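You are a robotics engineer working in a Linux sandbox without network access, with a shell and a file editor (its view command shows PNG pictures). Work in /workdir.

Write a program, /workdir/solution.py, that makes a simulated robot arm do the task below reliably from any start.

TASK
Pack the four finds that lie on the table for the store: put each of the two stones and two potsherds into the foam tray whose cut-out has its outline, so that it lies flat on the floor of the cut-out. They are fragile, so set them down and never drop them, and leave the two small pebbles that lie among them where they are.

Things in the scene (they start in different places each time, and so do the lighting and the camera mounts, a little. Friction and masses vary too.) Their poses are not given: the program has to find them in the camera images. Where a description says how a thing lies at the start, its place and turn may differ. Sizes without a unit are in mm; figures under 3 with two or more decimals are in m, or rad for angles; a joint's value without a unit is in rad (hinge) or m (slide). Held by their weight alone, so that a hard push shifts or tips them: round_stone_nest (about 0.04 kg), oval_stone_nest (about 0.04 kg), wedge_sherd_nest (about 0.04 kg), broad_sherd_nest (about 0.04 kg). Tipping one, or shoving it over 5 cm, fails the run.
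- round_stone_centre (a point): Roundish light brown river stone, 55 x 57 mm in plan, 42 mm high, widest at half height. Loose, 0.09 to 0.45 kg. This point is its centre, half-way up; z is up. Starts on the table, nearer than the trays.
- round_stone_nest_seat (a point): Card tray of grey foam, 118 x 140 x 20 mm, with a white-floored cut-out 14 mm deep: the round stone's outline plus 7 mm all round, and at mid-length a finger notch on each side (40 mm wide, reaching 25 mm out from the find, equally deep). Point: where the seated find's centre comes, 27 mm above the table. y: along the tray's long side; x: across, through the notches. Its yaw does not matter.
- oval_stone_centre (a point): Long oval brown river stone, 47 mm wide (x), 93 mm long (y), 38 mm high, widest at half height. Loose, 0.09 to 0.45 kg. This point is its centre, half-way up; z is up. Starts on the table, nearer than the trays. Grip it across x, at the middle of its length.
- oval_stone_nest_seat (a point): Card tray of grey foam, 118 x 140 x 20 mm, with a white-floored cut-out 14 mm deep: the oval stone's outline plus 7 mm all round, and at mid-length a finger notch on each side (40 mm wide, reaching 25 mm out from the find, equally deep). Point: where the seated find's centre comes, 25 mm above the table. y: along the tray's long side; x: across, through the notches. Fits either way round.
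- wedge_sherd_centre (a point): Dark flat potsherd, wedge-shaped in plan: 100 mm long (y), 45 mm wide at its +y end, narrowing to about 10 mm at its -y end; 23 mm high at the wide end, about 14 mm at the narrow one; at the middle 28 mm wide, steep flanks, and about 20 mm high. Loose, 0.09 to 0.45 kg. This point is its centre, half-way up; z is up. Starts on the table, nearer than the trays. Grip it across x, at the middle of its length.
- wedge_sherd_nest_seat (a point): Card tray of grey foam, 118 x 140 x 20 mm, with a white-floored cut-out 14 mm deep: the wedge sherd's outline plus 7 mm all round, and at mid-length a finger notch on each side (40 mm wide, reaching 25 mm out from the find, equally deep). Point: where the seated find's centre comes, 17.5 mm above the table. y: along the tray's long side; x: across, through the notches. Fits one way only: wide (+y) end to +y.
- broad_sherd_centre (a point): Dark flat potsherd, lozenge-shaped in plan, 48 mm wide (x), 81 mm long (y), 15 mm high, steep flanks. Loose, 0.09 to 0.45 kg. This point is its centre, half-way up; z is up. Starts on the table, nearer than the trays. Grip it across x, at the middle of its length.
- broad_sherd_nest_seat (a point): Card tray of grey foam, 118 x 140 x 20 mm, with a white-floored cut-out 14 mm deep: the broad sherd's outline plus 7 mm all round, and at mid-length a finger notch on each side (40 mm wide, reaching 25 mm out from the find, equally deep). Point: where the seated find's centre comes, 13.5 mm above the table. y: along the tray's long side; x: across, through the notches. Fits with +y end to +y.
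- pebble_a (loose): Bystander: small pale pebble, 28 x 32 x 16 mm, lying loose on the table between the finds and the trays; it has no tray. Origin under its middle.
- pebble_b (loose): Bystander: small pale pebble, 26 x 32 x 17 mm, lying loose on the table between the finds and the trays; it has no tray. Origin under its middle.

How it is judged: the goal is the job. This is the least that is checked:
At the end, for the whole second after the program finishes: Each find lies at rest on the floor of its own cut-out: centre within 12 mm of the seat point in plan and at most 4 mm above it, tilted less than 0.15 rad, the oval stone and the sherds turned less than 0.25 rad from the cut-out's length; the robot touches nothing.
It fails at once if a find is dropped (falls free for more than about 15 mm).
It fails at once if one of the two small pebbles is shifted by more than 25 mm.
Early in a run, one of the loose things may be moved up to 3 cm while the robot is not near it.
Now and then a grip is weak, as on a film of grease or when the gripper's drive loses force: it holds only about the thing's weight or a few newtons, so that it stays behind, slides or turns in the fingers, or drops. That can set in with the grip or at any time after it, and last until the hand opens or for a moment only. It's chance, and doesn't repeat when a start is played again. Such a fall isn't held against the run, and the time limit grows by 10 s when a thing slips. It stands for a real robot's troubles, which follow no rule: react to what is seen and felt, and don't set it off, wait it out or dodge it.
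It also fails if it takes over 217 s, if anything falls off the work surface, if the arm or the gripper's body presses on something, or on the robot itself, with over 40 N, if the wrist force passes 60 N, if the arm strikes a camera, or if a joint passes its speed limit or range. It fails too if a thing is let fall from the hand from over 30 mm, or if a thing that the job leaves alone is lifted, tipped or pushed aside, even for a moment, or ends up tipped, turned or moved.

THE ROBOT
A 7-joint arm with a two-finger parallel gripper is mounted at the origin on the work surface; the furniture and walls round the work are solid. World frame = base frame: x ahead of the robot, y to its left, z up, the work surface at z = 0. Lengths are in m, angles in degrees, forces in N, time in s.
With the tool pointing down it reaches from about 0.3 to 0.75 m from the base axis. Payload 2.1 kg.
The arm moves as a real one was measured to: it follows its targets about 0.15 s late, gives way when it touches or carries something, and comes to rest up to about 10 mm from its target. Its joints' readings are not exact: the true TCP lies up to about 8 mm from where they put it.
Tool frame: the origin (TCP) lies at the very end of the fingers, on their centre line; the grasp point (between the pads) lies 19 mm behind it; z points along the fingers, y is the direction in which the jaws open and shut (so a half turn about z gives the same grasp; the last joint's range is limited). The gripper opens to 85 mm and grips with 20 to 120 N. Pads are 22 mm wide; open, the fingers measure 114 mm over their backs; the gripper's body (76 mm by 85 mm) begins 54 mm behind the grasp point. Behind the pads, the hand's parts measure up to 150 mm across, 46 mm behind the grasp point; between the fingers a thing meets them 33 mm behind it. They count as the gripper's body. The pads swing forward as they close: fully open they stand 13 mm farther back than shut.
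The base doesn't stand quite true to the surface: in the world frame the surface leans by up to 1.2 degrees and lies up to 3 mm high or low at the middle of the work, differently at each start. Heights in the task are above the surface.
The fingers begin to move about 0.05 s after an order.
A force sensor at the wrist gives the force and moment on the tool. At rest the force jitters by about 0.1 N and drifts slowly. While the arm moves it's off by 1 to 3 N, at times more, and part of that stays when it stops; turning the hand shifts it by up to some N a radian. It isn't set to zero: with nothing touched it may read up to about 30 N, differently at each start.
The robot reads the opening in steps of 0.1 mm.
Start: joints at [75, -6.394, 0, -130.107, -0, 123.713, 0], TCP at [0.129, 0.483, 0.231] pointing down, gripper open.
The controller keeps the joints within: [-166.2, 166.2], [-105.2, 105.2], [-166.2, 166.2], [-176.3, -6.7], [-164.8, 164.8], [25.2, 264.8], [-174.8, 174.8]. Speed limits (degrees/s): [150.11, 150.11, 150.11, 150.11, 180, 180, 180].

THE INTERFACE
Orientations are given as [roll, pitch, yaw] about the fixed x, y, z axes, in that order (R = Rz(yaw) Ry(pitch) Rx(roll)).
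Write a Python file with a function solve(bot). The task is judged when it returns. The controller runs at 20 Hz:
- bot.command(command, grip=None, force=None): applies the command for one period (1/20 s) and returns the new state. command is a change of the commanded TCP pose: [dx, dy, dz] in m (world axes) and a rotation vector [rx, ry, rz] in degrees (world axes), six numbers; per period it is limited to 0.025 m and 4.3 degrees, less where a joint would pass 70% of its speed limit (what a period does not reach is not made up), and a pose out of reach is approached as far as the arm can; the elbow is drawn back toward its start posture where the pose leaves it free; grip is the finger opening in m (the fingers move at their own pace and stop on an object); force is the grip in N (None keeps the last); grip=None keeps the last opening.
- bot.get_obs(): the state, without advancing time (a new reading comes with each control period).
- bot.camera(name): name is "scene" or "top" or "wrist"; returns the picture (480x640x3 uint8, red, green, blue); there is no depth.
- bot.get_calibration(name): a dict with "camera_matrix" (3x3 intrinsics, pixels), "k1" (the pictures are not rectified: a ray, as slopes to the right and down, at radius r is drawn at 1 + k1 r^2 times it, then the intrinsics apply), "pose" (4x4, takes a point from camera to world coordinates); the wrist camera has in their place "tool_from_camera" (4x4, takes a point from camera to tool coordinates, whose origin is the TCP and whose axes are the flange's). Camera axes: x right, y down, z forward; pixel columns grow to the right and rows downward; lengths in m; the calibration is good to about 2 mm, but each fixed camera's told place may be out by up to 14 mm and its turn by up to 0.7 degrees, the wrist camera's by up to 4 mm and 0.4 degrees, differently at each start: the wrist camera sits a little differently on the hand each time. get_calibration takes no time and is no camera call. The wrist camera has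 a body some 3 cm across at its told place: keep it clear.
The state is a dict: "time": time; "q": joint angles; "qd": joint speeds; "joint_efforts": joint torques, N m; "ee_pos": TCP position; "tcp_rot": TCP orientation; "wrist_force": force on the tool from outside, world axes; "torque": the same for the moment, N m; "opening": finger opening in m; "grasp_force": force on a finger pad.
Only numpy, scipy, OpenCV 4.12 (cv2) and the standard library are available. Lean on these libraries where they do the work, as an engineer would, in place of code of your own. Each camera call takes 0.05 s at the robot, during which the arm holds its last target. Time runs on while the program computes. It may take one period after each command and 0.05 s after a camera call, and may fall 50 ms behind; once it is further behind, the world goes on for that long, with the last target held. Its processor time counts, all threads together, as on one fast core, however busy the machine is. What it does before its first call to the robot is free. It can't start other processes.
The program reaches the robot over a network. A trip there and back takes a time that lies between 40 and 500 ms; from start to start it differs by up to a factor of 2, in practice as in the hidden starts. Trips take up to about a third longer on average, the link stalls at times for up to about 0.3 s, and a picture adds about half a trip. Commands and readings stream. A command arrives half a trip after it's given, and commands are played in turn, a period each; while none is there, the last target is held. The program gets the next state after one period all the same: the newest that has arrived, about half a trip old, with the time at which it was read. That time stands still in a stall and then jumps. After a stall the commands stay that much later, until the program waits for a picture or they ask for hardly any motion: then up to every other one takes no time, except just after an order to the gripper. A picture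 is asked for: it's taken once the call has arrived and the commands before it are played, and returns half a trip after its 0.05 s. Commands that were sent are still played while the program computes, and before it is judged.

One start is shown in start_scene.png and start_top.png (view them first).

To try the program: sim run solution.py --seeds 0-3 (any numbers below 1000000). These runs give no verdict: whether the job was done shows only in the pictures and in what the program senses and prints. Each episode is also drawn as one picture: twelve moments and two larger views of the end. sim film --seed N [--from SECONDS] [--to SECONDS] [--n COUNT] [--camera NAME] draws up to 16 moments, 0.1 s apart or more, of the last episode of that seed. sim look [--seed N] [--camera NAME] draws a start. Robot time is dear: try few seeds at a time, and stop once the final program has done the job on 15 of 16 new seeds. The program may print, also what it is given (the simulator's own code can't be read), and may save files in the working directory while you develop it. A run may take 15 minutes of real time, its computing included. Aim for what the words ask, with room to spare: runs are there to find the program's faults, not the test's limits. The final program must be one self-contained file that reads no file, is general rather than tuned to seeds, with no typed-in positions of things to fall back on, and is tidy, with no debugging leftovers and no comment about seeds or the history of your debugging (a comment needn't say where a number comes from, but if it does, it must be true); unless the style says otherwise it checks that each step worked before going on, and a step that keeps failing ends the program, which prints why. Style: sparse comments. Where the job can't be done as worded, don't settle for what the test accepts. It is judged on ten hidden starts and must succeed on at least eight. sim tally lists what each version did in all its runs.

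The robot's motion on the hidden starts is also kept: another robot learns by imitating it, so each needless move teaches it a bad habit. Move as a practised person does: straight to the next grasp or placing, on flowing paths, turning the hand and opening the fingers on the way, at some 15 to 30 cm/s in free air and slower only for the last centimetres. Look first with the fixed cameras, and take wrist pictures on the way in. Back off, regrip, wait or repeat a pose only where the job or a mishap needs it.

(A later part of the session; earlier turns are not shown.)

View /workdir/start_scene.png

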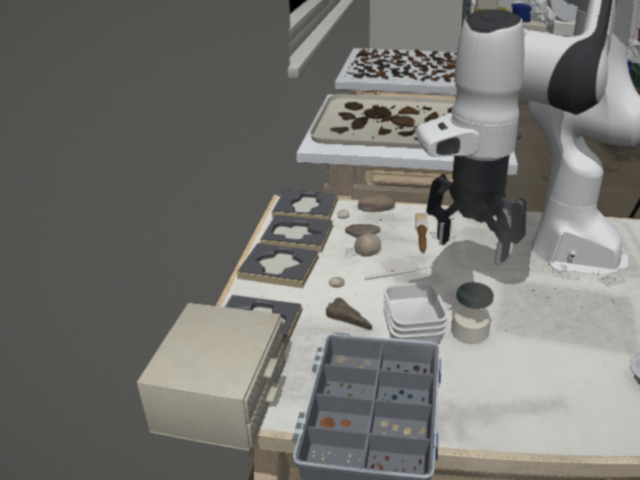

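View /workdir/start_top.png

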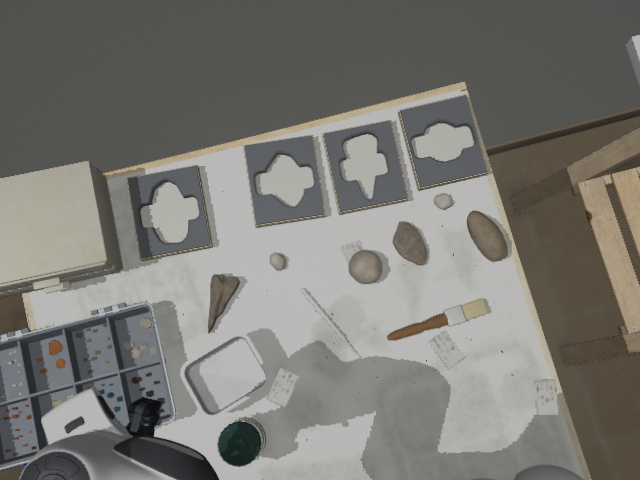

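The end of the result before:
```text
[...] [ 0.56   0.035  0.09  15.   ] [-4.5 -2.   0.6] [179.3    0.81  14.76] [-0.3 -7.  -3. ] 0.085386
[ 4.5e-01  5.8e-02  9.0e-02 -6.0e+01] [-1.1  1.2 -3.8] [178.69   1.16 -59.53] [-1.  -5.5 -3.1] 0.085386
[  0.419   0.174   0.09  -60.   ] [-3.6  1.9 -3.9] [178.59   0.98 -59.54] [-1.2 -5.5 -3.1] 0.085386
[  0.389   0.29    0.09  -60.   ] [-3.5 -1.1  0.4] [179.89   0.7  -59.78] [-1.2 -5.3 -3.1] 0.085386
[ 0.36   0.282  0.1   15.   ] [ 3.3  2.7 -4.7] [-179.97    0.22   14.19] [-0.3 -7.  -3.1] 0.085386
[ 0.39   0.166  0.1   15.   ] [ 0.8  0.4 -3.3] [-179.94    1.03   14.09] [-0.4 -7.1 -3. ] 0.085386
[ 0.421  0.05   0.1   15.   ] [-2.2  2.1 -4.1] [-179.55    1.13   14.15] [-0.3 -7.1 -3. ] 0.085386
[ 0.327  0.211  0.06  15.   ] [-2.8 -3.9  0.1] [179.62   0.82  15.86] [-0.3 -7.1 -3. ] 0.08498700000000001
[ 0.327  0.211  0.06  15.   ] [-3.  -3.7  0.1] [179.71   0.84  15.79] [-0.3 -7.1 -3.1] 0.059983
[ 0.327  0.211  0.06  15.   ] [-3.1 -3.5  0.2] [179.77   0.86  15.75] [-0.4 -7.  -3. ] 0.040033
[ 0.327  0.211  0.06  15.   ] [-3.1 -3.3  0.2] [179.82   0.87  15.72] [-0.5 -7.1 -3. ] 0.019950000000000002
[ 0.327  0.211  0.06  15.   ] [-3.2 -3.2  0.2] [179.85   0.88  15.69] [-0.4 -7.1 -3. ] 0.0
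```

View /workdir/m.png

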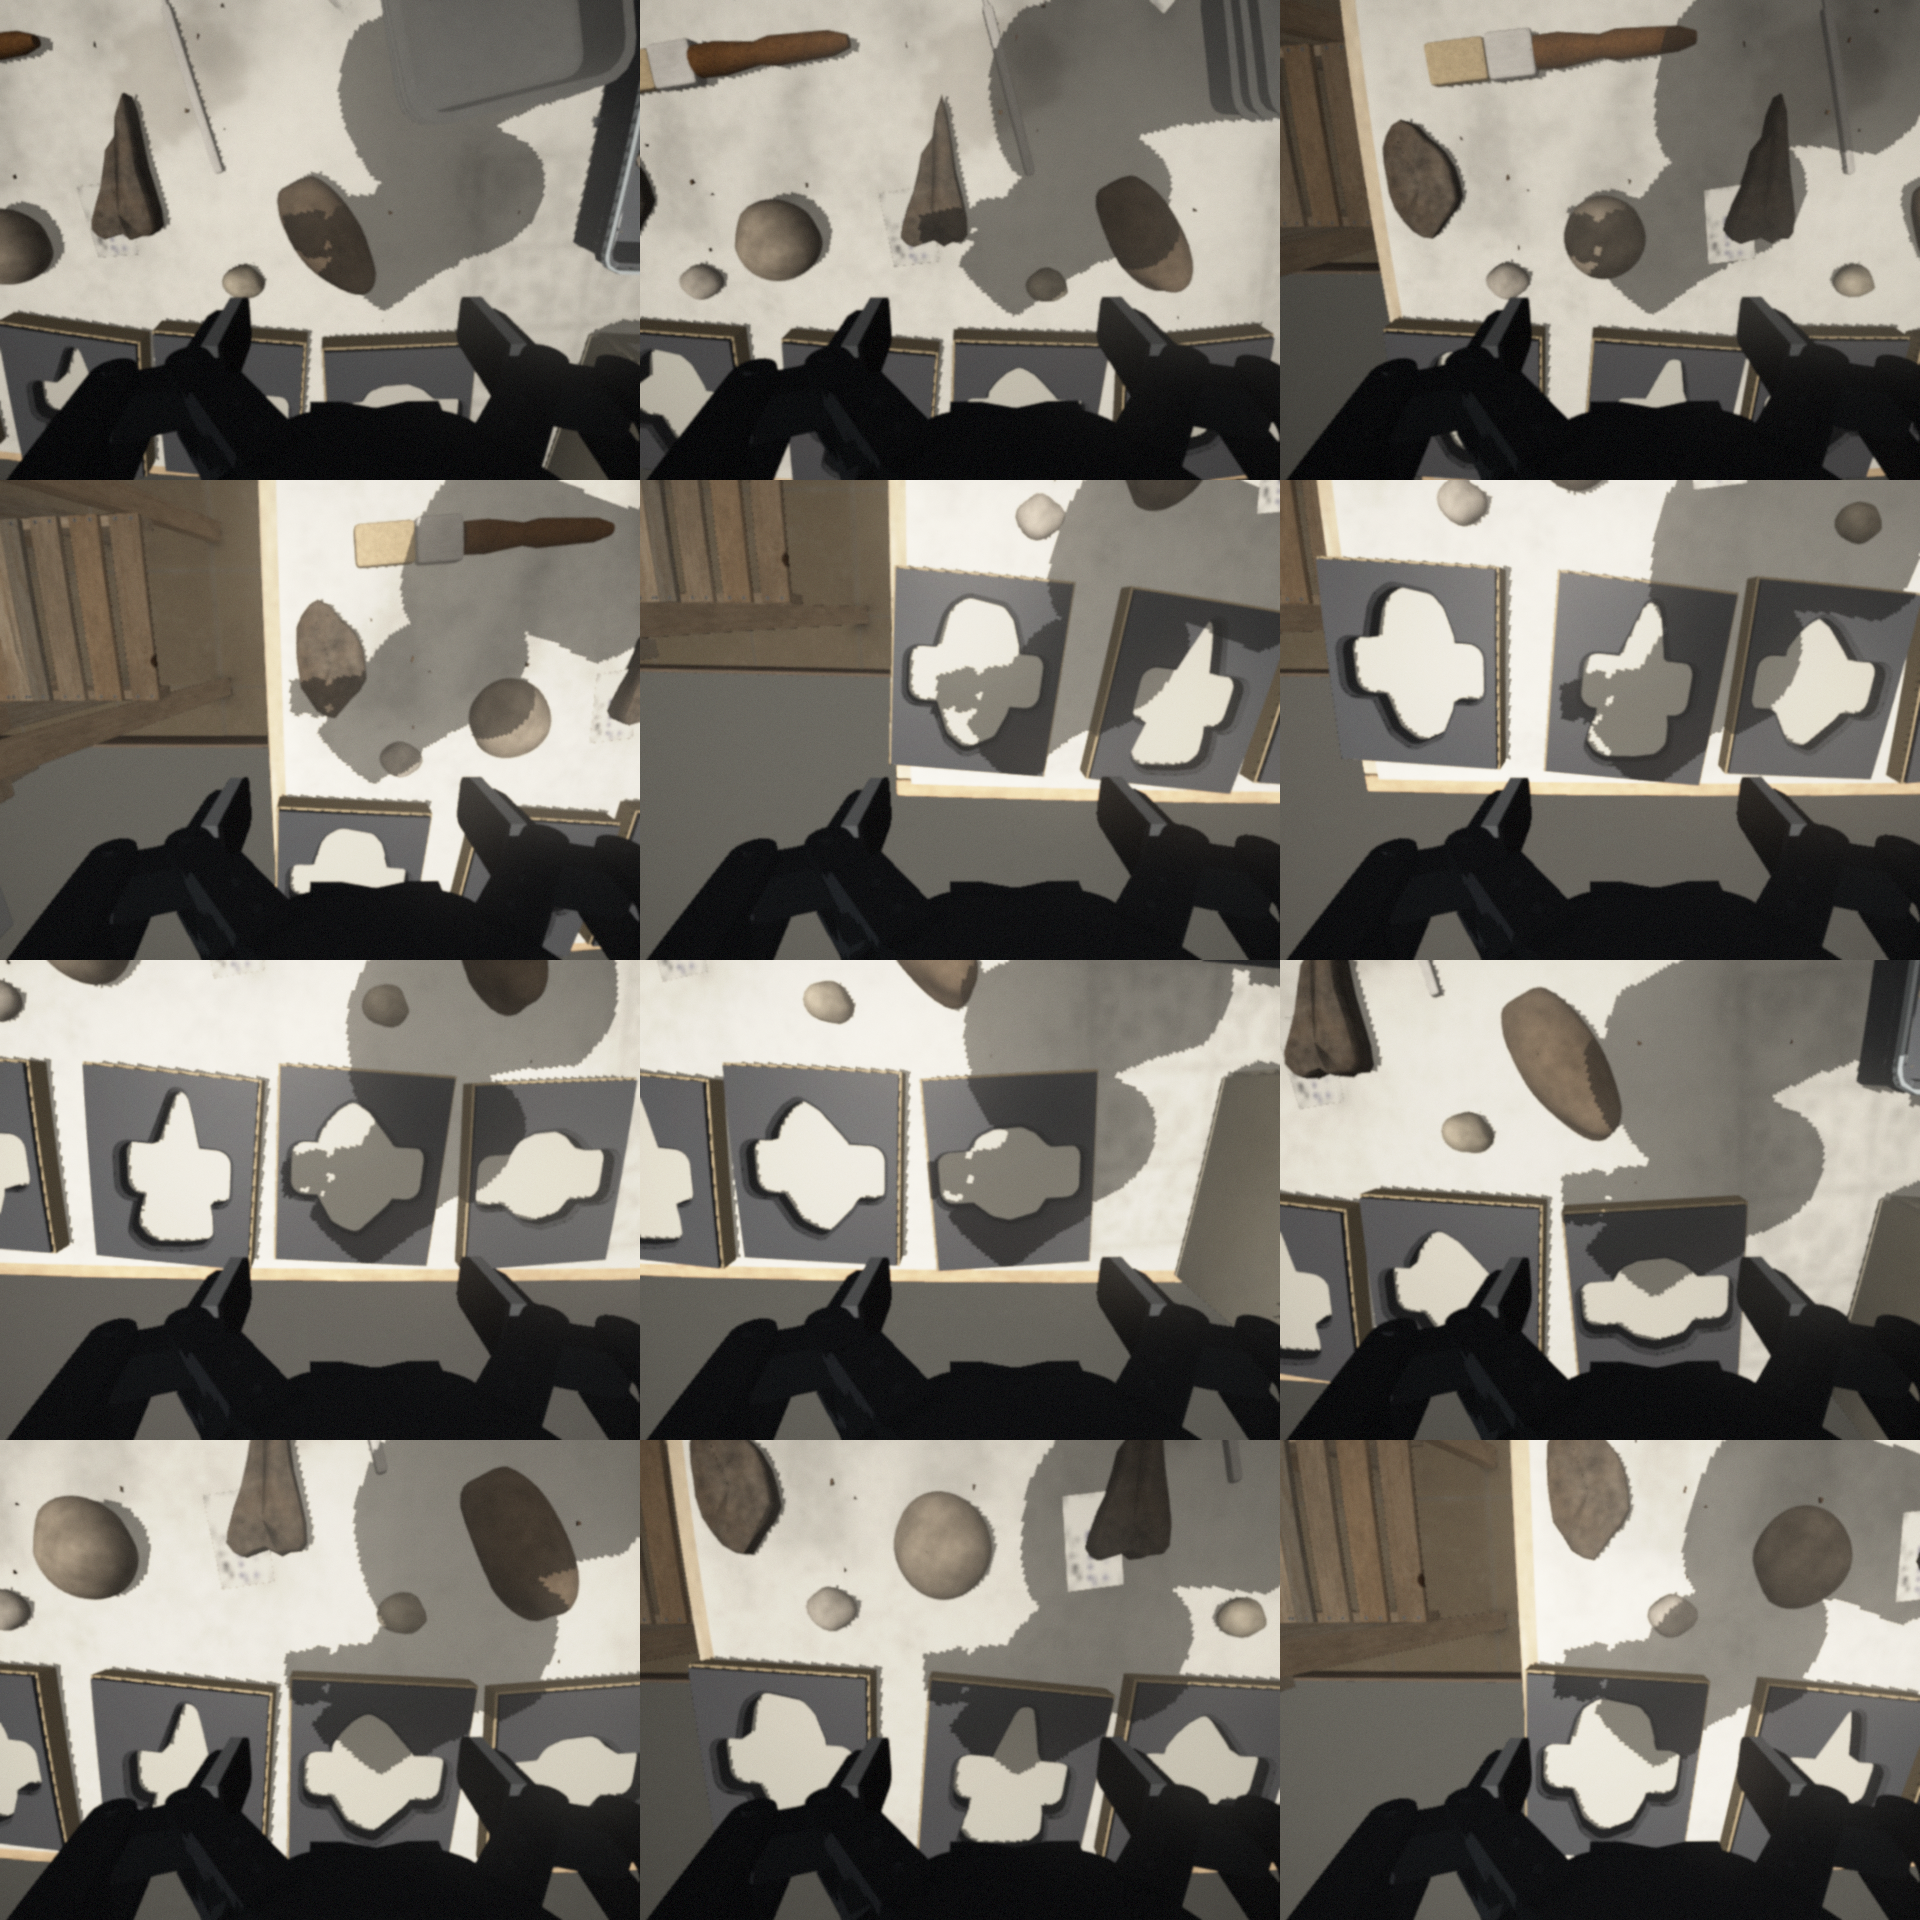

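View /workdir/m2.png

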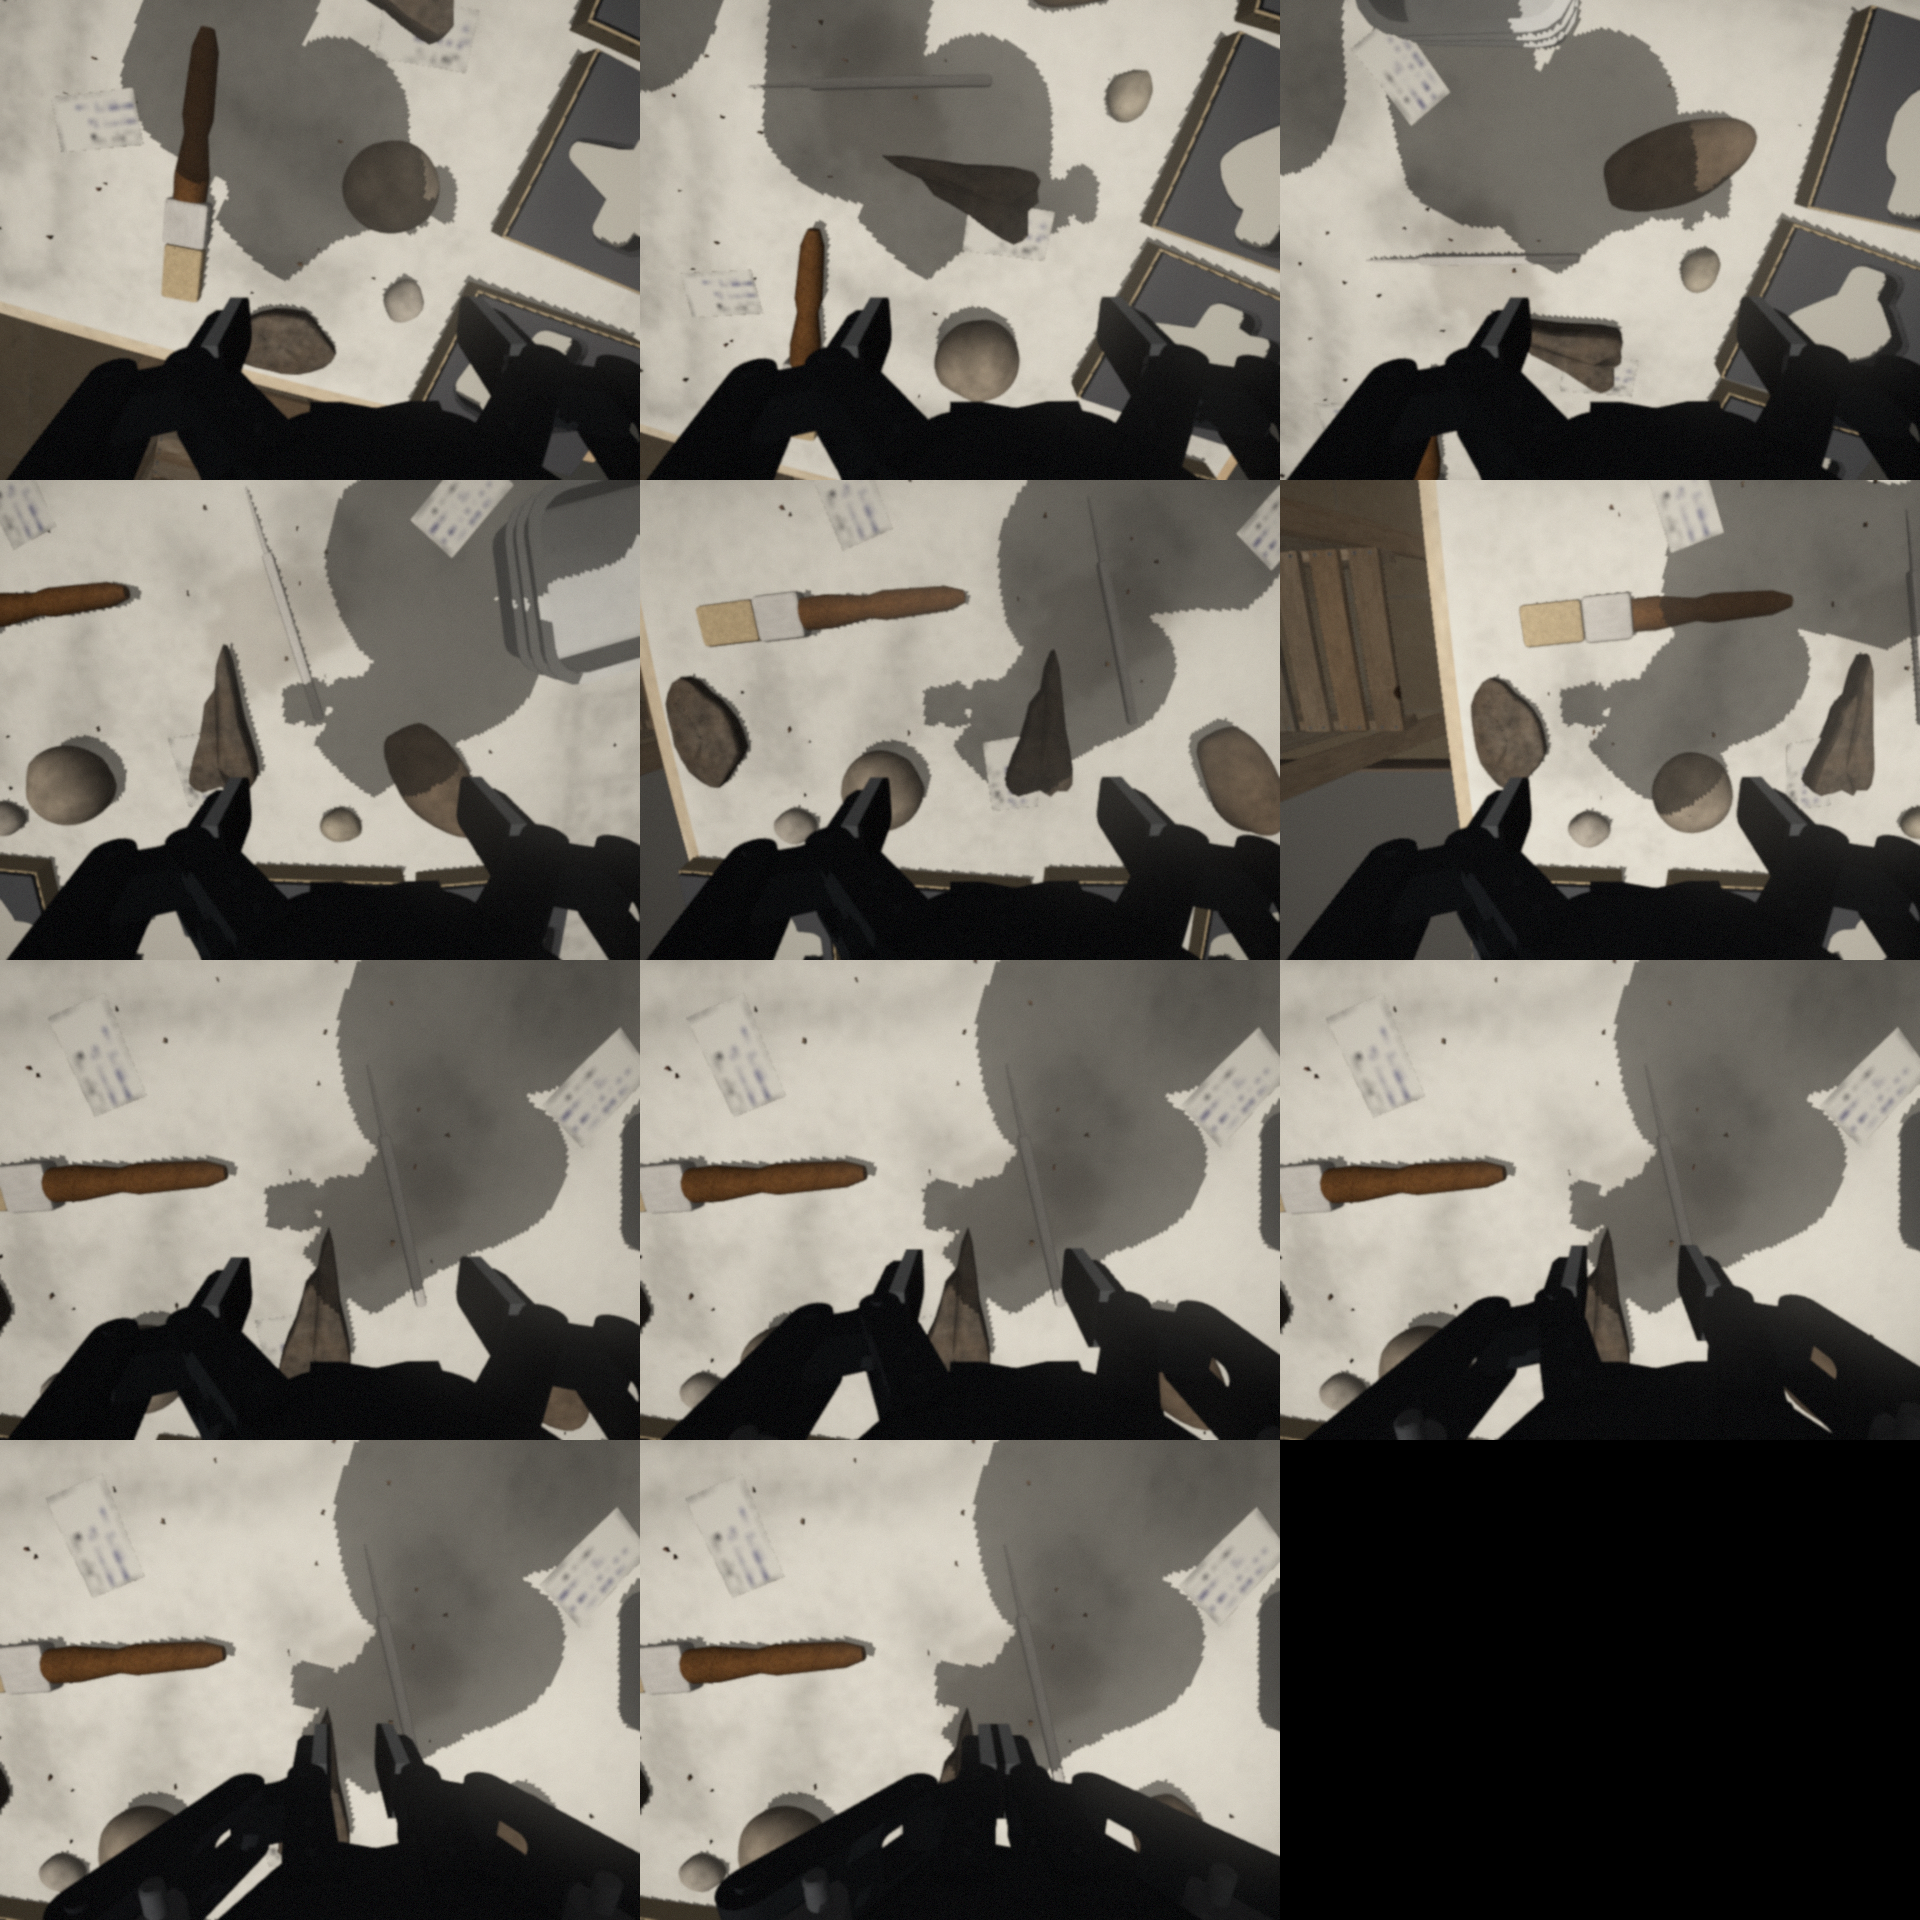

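```bash
cd /workdir; cat > t2.py <<'E'
import cv2,numpy as np,pickle,glob
D=pickle.load(open(glob.glob('d/p1*')[0],'rb'))
ims=[D['shots'][i][0] for i in (2,5,10,13)]+[cv2.imread(f)[...,::-1] for f in ('pics/look_6.png','pics/look_4.png','start_top.png')]
rows=[]
for im in ims:
    f=cv2.GaussianBlur(im.astype('f4'),(0,0),1.0)+4; L=np.log(f)
    a=L[...,0]-L[...,2]; b=L[...,0]-L[...,1]
    g=lambda x:cv2.cvtColor(np.clip(x,0,255).astype('u1'),cv2.COLOR_GRAY2BGR)
    rows.append(np.hstack([im[...,::-1],g(80+a*400),g(80+b*900)]))
cv2.imwrite('m.png',np.vstack(rows[:4]));cv2.imwrite('m2.png',np.vstack(rows[4:]))
E
python3 t2.py
```

View /workdir/m.png

View /workdir/m2.png

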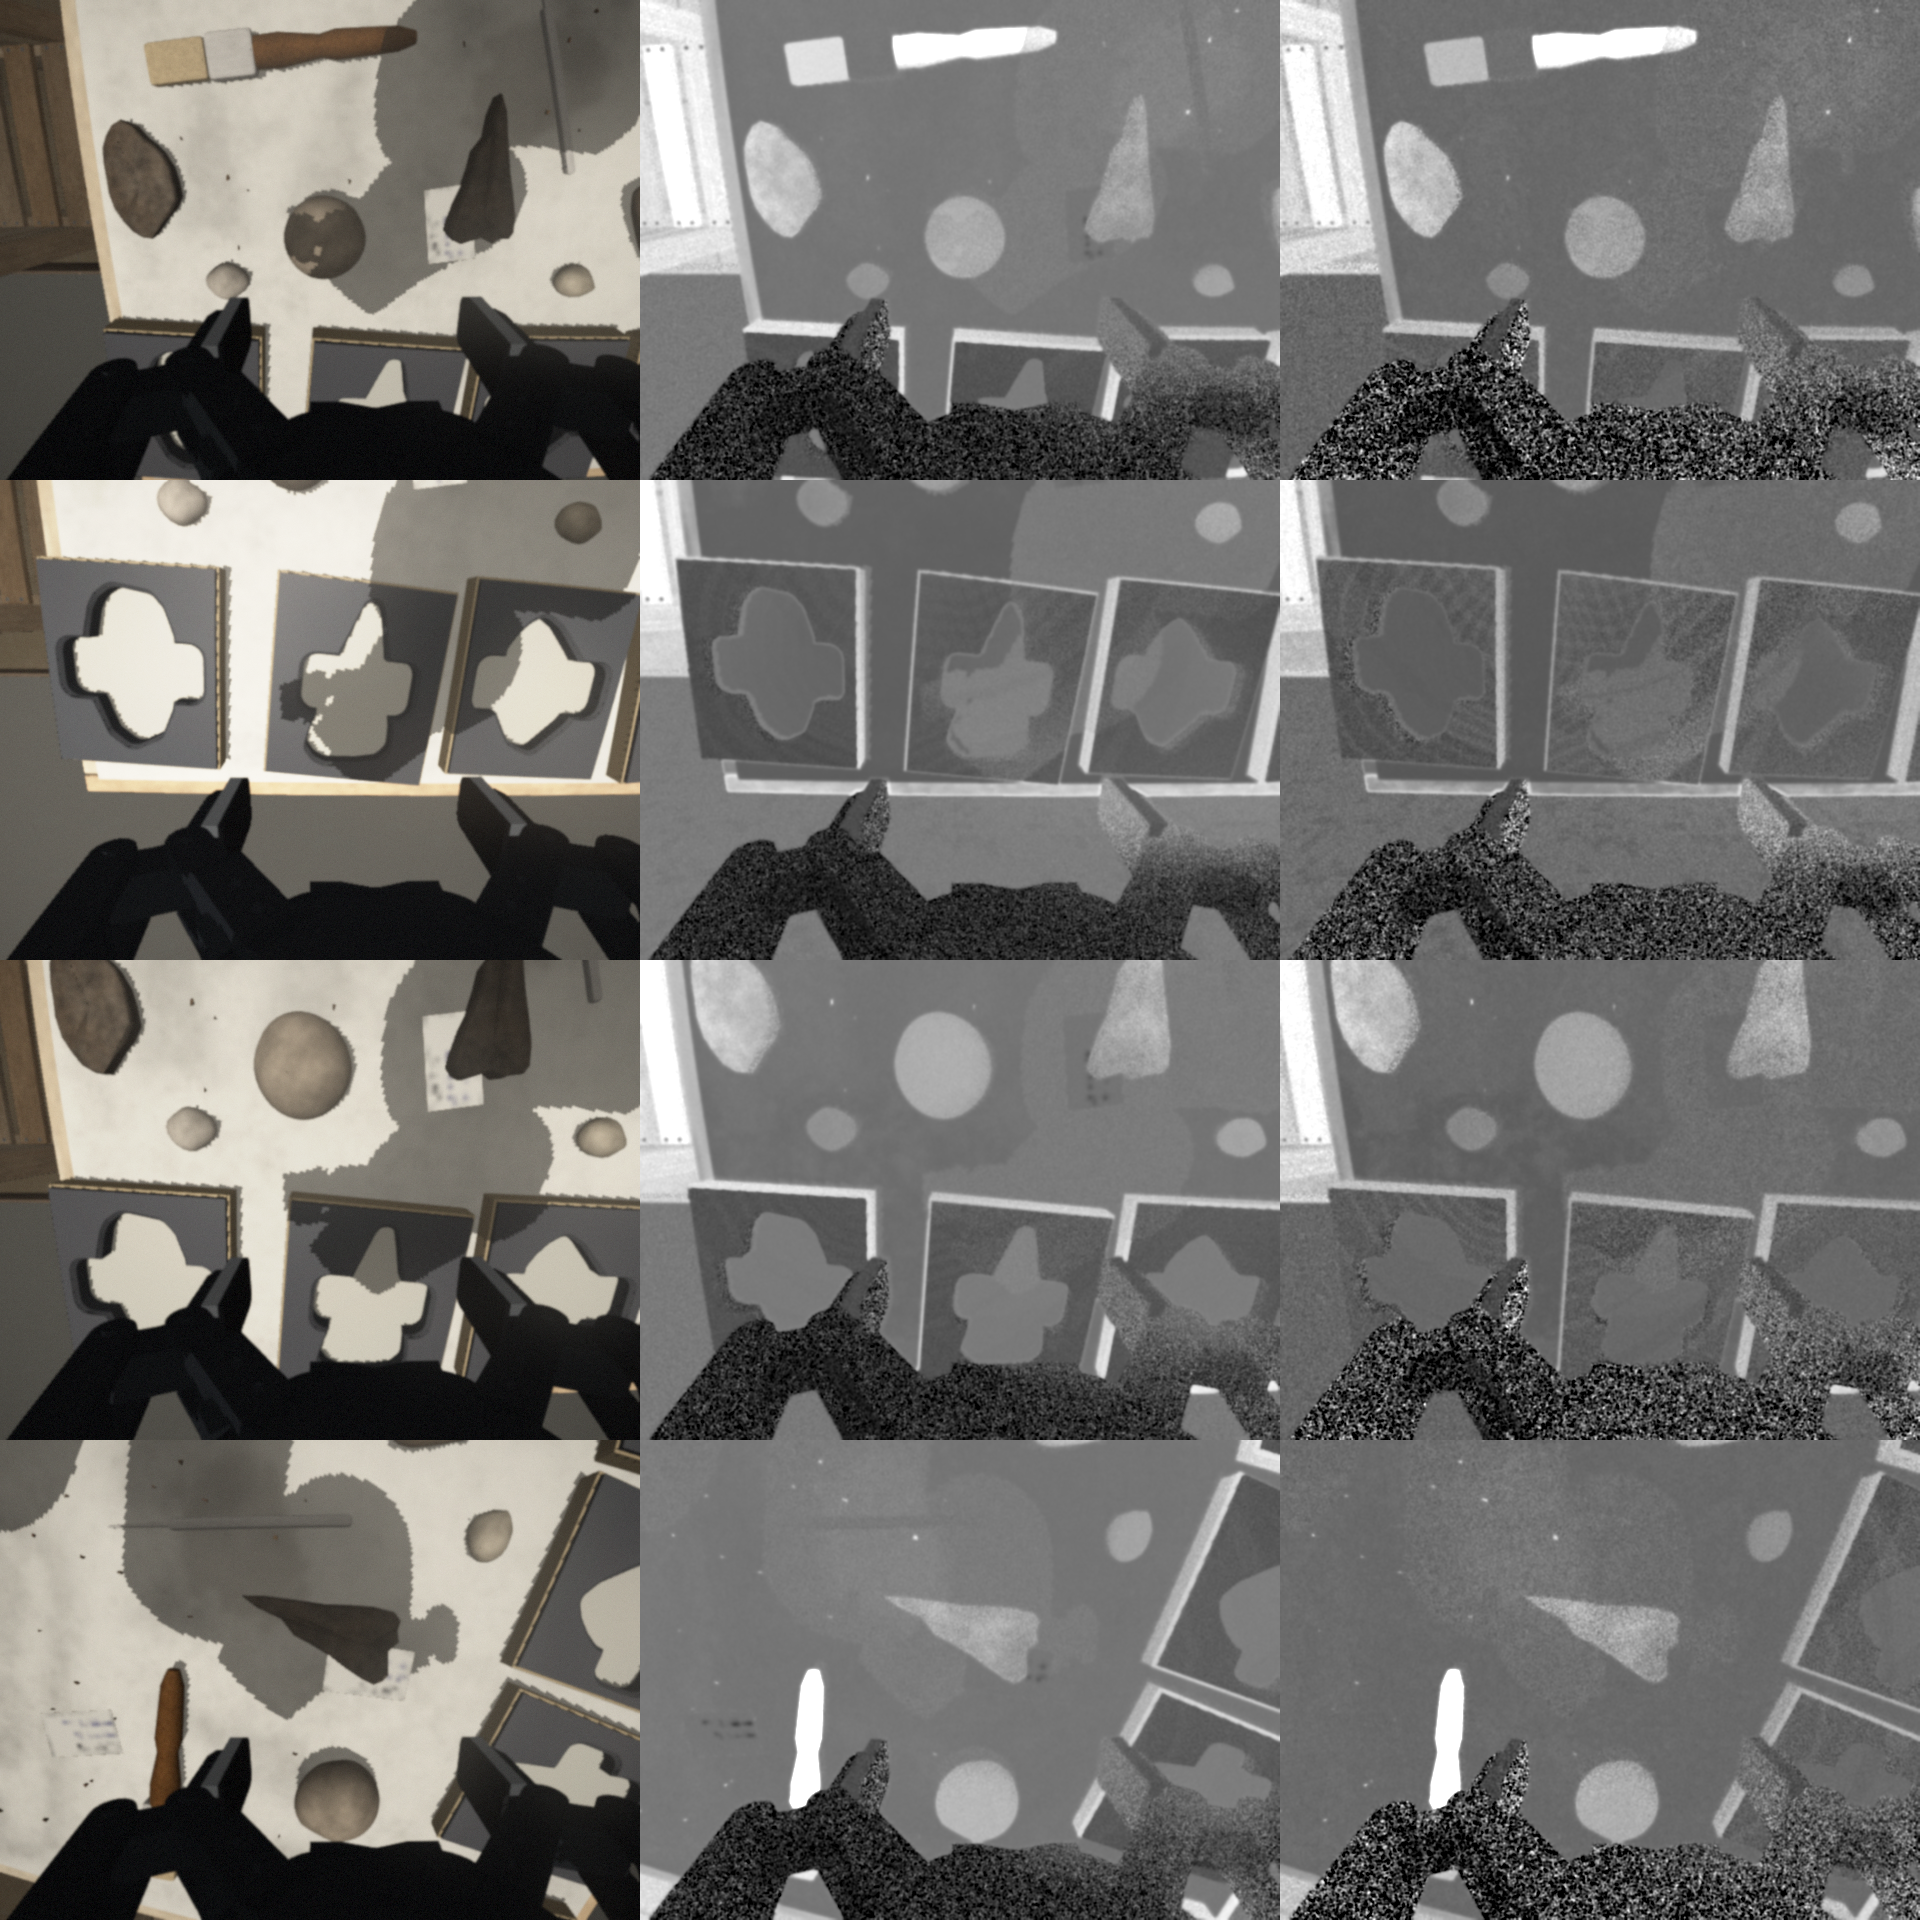

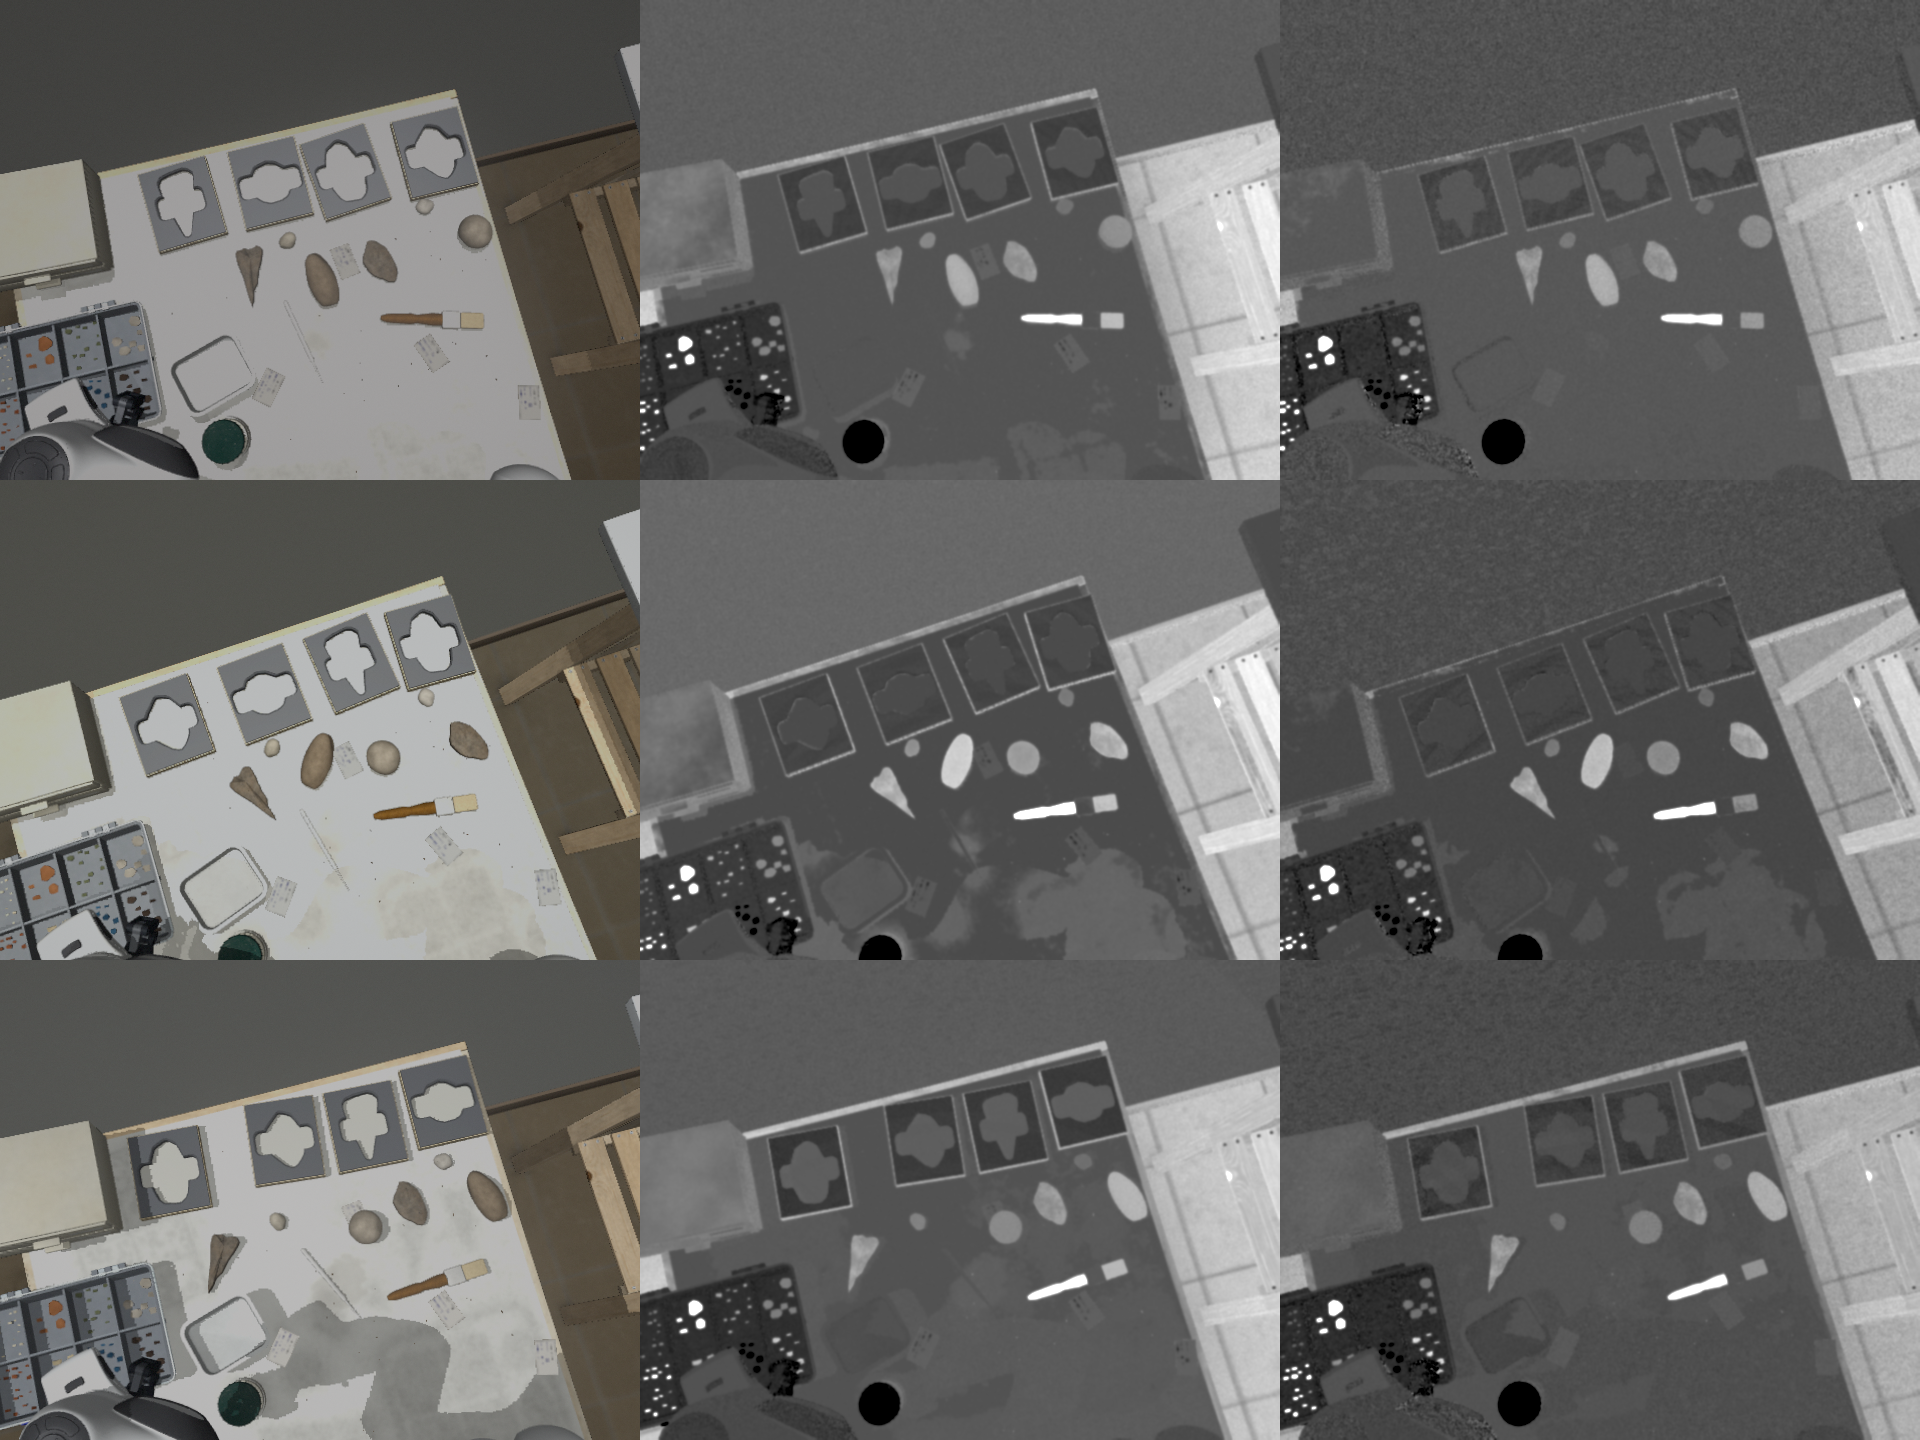

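```bash
cd /workdir; cat > kin.py <<'E'
import numpy as np
from scipy.spatial.transform import Rotation as Rot
DH=[(0,.333,0),(0,0,-90),(0,.316,90),(.0825,0,90),(-.0825,.384,-90),(0,0,90),(.088,0,90)]
def frames(q):
    T=np.eye(4);F=[]
    for (a,d,al),t in zip(DH,np.radians(q)):
        ca,sa,c,s=np.cos(np.radians(al)),np.sin(np.radians(al)),np.cos(t),np.sin(t)
        T=T@np.array([[c,-s,0,a],[s*ca,c*ca,-sa,-sa*d],[s*sa,c*sa,ca,ca*d],[0,0,0,1]]);F.append(T)
    return F
def jac(q,p):
    return np.array([np.r_[np.cross(T[:3,2],p-T[:3,3]),T[:3,2]] for T in frames(q)]).T
def plot(rows,f,W=1800,H=200):
    import cv2
    out=[]
    for name,ys in rows:
        im=np.full((H,W,3),255,'u1'); ys=np.array(ys,float).reshape(len(ys),-1); lo,hi=ys.min(),ys.max()+1e-9
        Y=lambda y:(H-5-(y-lo)/(hi-lo)*(H-10))
        cv2.line(im,(0,int(Y(0))),(W,int(Y(0))),(180,180,180))
        for k in range(ys.shape[1]): cv2.polylines(im,[np.c_[np.linspace(0,W,len(ys)),Y(ys[:,k])].astype('i4')],0,[(0,0,255),(0,160,0),(255,0,0),(0,0,0),(255,0,255),(0,180,180),(180,180,0)][k])
        cv2.putText(im,'%s %.2f..%.2f'%(name,lo,hi),(5,15),0,.5,0); im[-1]=0; out.append(im)
    cv2.imwrite(f,np.vstack(out))
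E
cat > t3.py <<'E'
from kin import *
import pickle,glob
np.set_printoptions(precision=3,suppress=True,linewidth=150)
D=pickle.load(open(glob.glob('d/p1*')[0],'rb'));L=D['log']
o=L[0][1];T=frames(o['q'])[-1];print(T[:3,:3].T@(o['ee_pos']-T[:3,3]),T[:3,:3].T@Rot.from_euler('xyz',o['tcp_rot'],degrees=True).as_matrix())
C=np.array([l[0] for l in L]);P=np.array([l[1]['ee_pos'] for l in L]);Q=np.array([l[1]['q'] for l in L]);t=np.array([l[1]['time'] for l in L]);QD=np.array([l[1]['qd'] for l in L])
R=Rot.from_euler('xyz',[l[1]['tcp_rot'] for l in L],degrees=True)
print(np.diff(t)[:120])
for d in range(5,14): print(d,np.abs(C[:-d,:3]-P[d:]).mean())
d=9
Rc=Rot.from_euler('xyz',np.c_[C[:,0]*0+180,C[:,0]*0,C[:,3]],degrees=True)
E=np.c_[P[d:]-C[:-d,:3],(R[d:]*Rc[:-d].inv()).as_rotvec()]
EQ=[]
for i in range(len(E)):
    J=jac(Q[i+d],P[i+d]); EQ.append(np.degrees(np.linalg.pinv(J)@E[i]))
n=400
plot([('cmd',C[:n,:3]),('e',E[:n,:3]*1e3),('r',np.degrees(E[:n,3:])),('eq',np.array(EQ)[:n]),('qd',QD[d:n+d]),('F',[l[1]['wrist_force'] for l in L[d:n+d]])],'m.png')
for s in D['shots'][:19]:
    o=s[1];c=s[2];e=np.r_[o['ee_pos']-c[:3],(Rot.from_euler('xyz',o['tcp_rot'],degrees=True)*Rot.from_euler('xyz',[180,0,c[3]],degrees=True).inv()).as_rotvec()]
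    print(np.degrees(np.linalg.pinv(jac(o['q'],o['ee_pos']))@e),o['q'].round(1))
E
python3 t3.py
```

View /workdir/m.png

```text
[ 0.   -0.    0.28] [[ 1. -0. -0.]
 [ 0.  1. -0.]
 [ 0.  0.  1.]]
[0.05  0.05  0.05  0.05  0.05  0.05  0.05  0.05  0.05  0.05  0.05  0.05  0.05  0.05  0.05  0.05  0.05  0.05  0.05  0.05  0.05  0.05  0.05  0.05
 0.05  0.05  0.05  0.05  0.05  0.05  0.05  0.05  0.05  0.05  0.05  0.05  0.05  0.05  0.05  0.05  0.05  0.05  0.05  0.05  0.05  0.05  0.05  0.592
 0.05  0.05  0.05  0.05  0.05  0.05  0.05  0.05  0.05  0.05  0.05  0.05  0.05  0.05  0.05  0.05  0.05  0.05  0.05  0.05  0.05  0.05  0.05  0.05
 0.592 0.05  0.05  0.05  0.05  0.05  0.05  0.05  0.05  0.05  0.05  0.05  0.05  0.05  0.05  0.05  0.05  0.05  0.05  0.05  0.05  0.05  0.05  0.05
 0.05  0.592 0.05  0.05  0.05  0.05  0.05  0.05  0.05  0.05  0.05  0.05  0.05  0.05  0.05  0.05  0.05  0.05  0.05  0.05  0.05  0.05  0.05  0.05 ]
5 0.00967931119387005
6 0.007961591256773601
7 0.006258210690295974
8 0.004619161407726798
9 0.00330037169775201
10 0.003326722375622859
11 0.0048586240070675624
12 0.006515843248939925
13 0.008227083255381412
[ 0.037 -0.595 -0.113 -0.387 -0.867 -1.075 -0.489] [  54.2    9.8  -10.4 -129.7    2.   138.5   26.3]
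[-0.029  0.969  0.07   1.188  0.876 -1.699  0.272] [  42.     4.2  -11.5 -138.     1.9  140.6   14.9]
[ 0.032  1.195  0.077  1.309  0.904 -1.649  0.326] [  28.4    1.8  -13.4 -141.3    1.1  141.5    0.1]
[ 0.082 -0.695  0.012 -0.514 -0.234 -0.564  0.841] [  14.1    2.6  -14.5 -139.7    1.1  141.8  -15.7]
[ 0.207 -0.44  -0.117 -1.13  -0.739  1.664 -0.432] [  11.1   24.1   -6.5 -107.1    2.8  132.   -12.7]
[-0.424  1.128  0.481  0.94   0.857  0.637 -1.12 ] [  18.    24.1   -1.3 -107.4    1.8  131.9   -0. ]
[-0.464 -0.756  0.472 -1.416  0.855  1.614 -1.149] [  26.7   24.9    1.7 -105.4    0.1  131.3   12.6]
[-0.565 -0.801  0.49  -1.539  0.766  1.597 -1.11 ] [ 36.2  31.9   2.9 -94.1  -0.9 126.8  23.7]
[-0.31   0.863  0.274  1.333  0.424 -1.836 -0.913] [  39.4   24.6    2.6 -110.9   -0.9  134.1   26.8]
[ 0.403  1.054 -0.486  1.437 -1.099 -1.775  1.15 ] [  31.3   18.1   -1.2 -121.4   -0.8  138.1   16.1]
[ 0.416  1.172 -0.404  1.486 -1.184 -1.734  1.229] [  21.5   15.5   -4.5 -125.6    0.4  139.6    2.1]
[ 0.489 -0.351 -0.397 -0.275 -1.221 -0.734  1.263] [  10.2   15.5   -6.5 -125.1    1.4  139.8  -12. ]
[-0.078  1.248  0.074  1.355  1.128 -1.788 -1.413] [  13.6    2.2   -6.3 -144.7    1.4  145.2   65.7]
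[-0.007  0.946  0.123  0.901  1.244 -1.497 -1.377] [  20.1    1.9    2.5 -145.2    1.2  145.5   81.1]
[-0.215 -0.518  0.141 -0.625  1.354  0.072 -1.412] [  29.1    4.8    7.4 -140.9    0.2  145.6   96.1]
[-0.009  1.35  -0.036  0.876 -0.022  0.283  0.782] [  32.4    1.3    5.7 -144.4   -0.   145.6   23.9]
[-0.014  1.158 -0.044  1.034  0.521 -0.888  0.416] [  26.5   -3.7   -3.6 -150.3   -0.   145.6    8.8]
[ 0.17   0.956  0.08   0.645  0.878 -0.872  0.367] [  16.7   -4.    -9.9 -150.7   -0.7  145.6   -6.7]
[-0.091 -0.275 -0.136 -0.01  -0.282 -1.158 -0.833] [  26.7   -3.7    6.1 -158.4    0.6  153.8   16.4]
```

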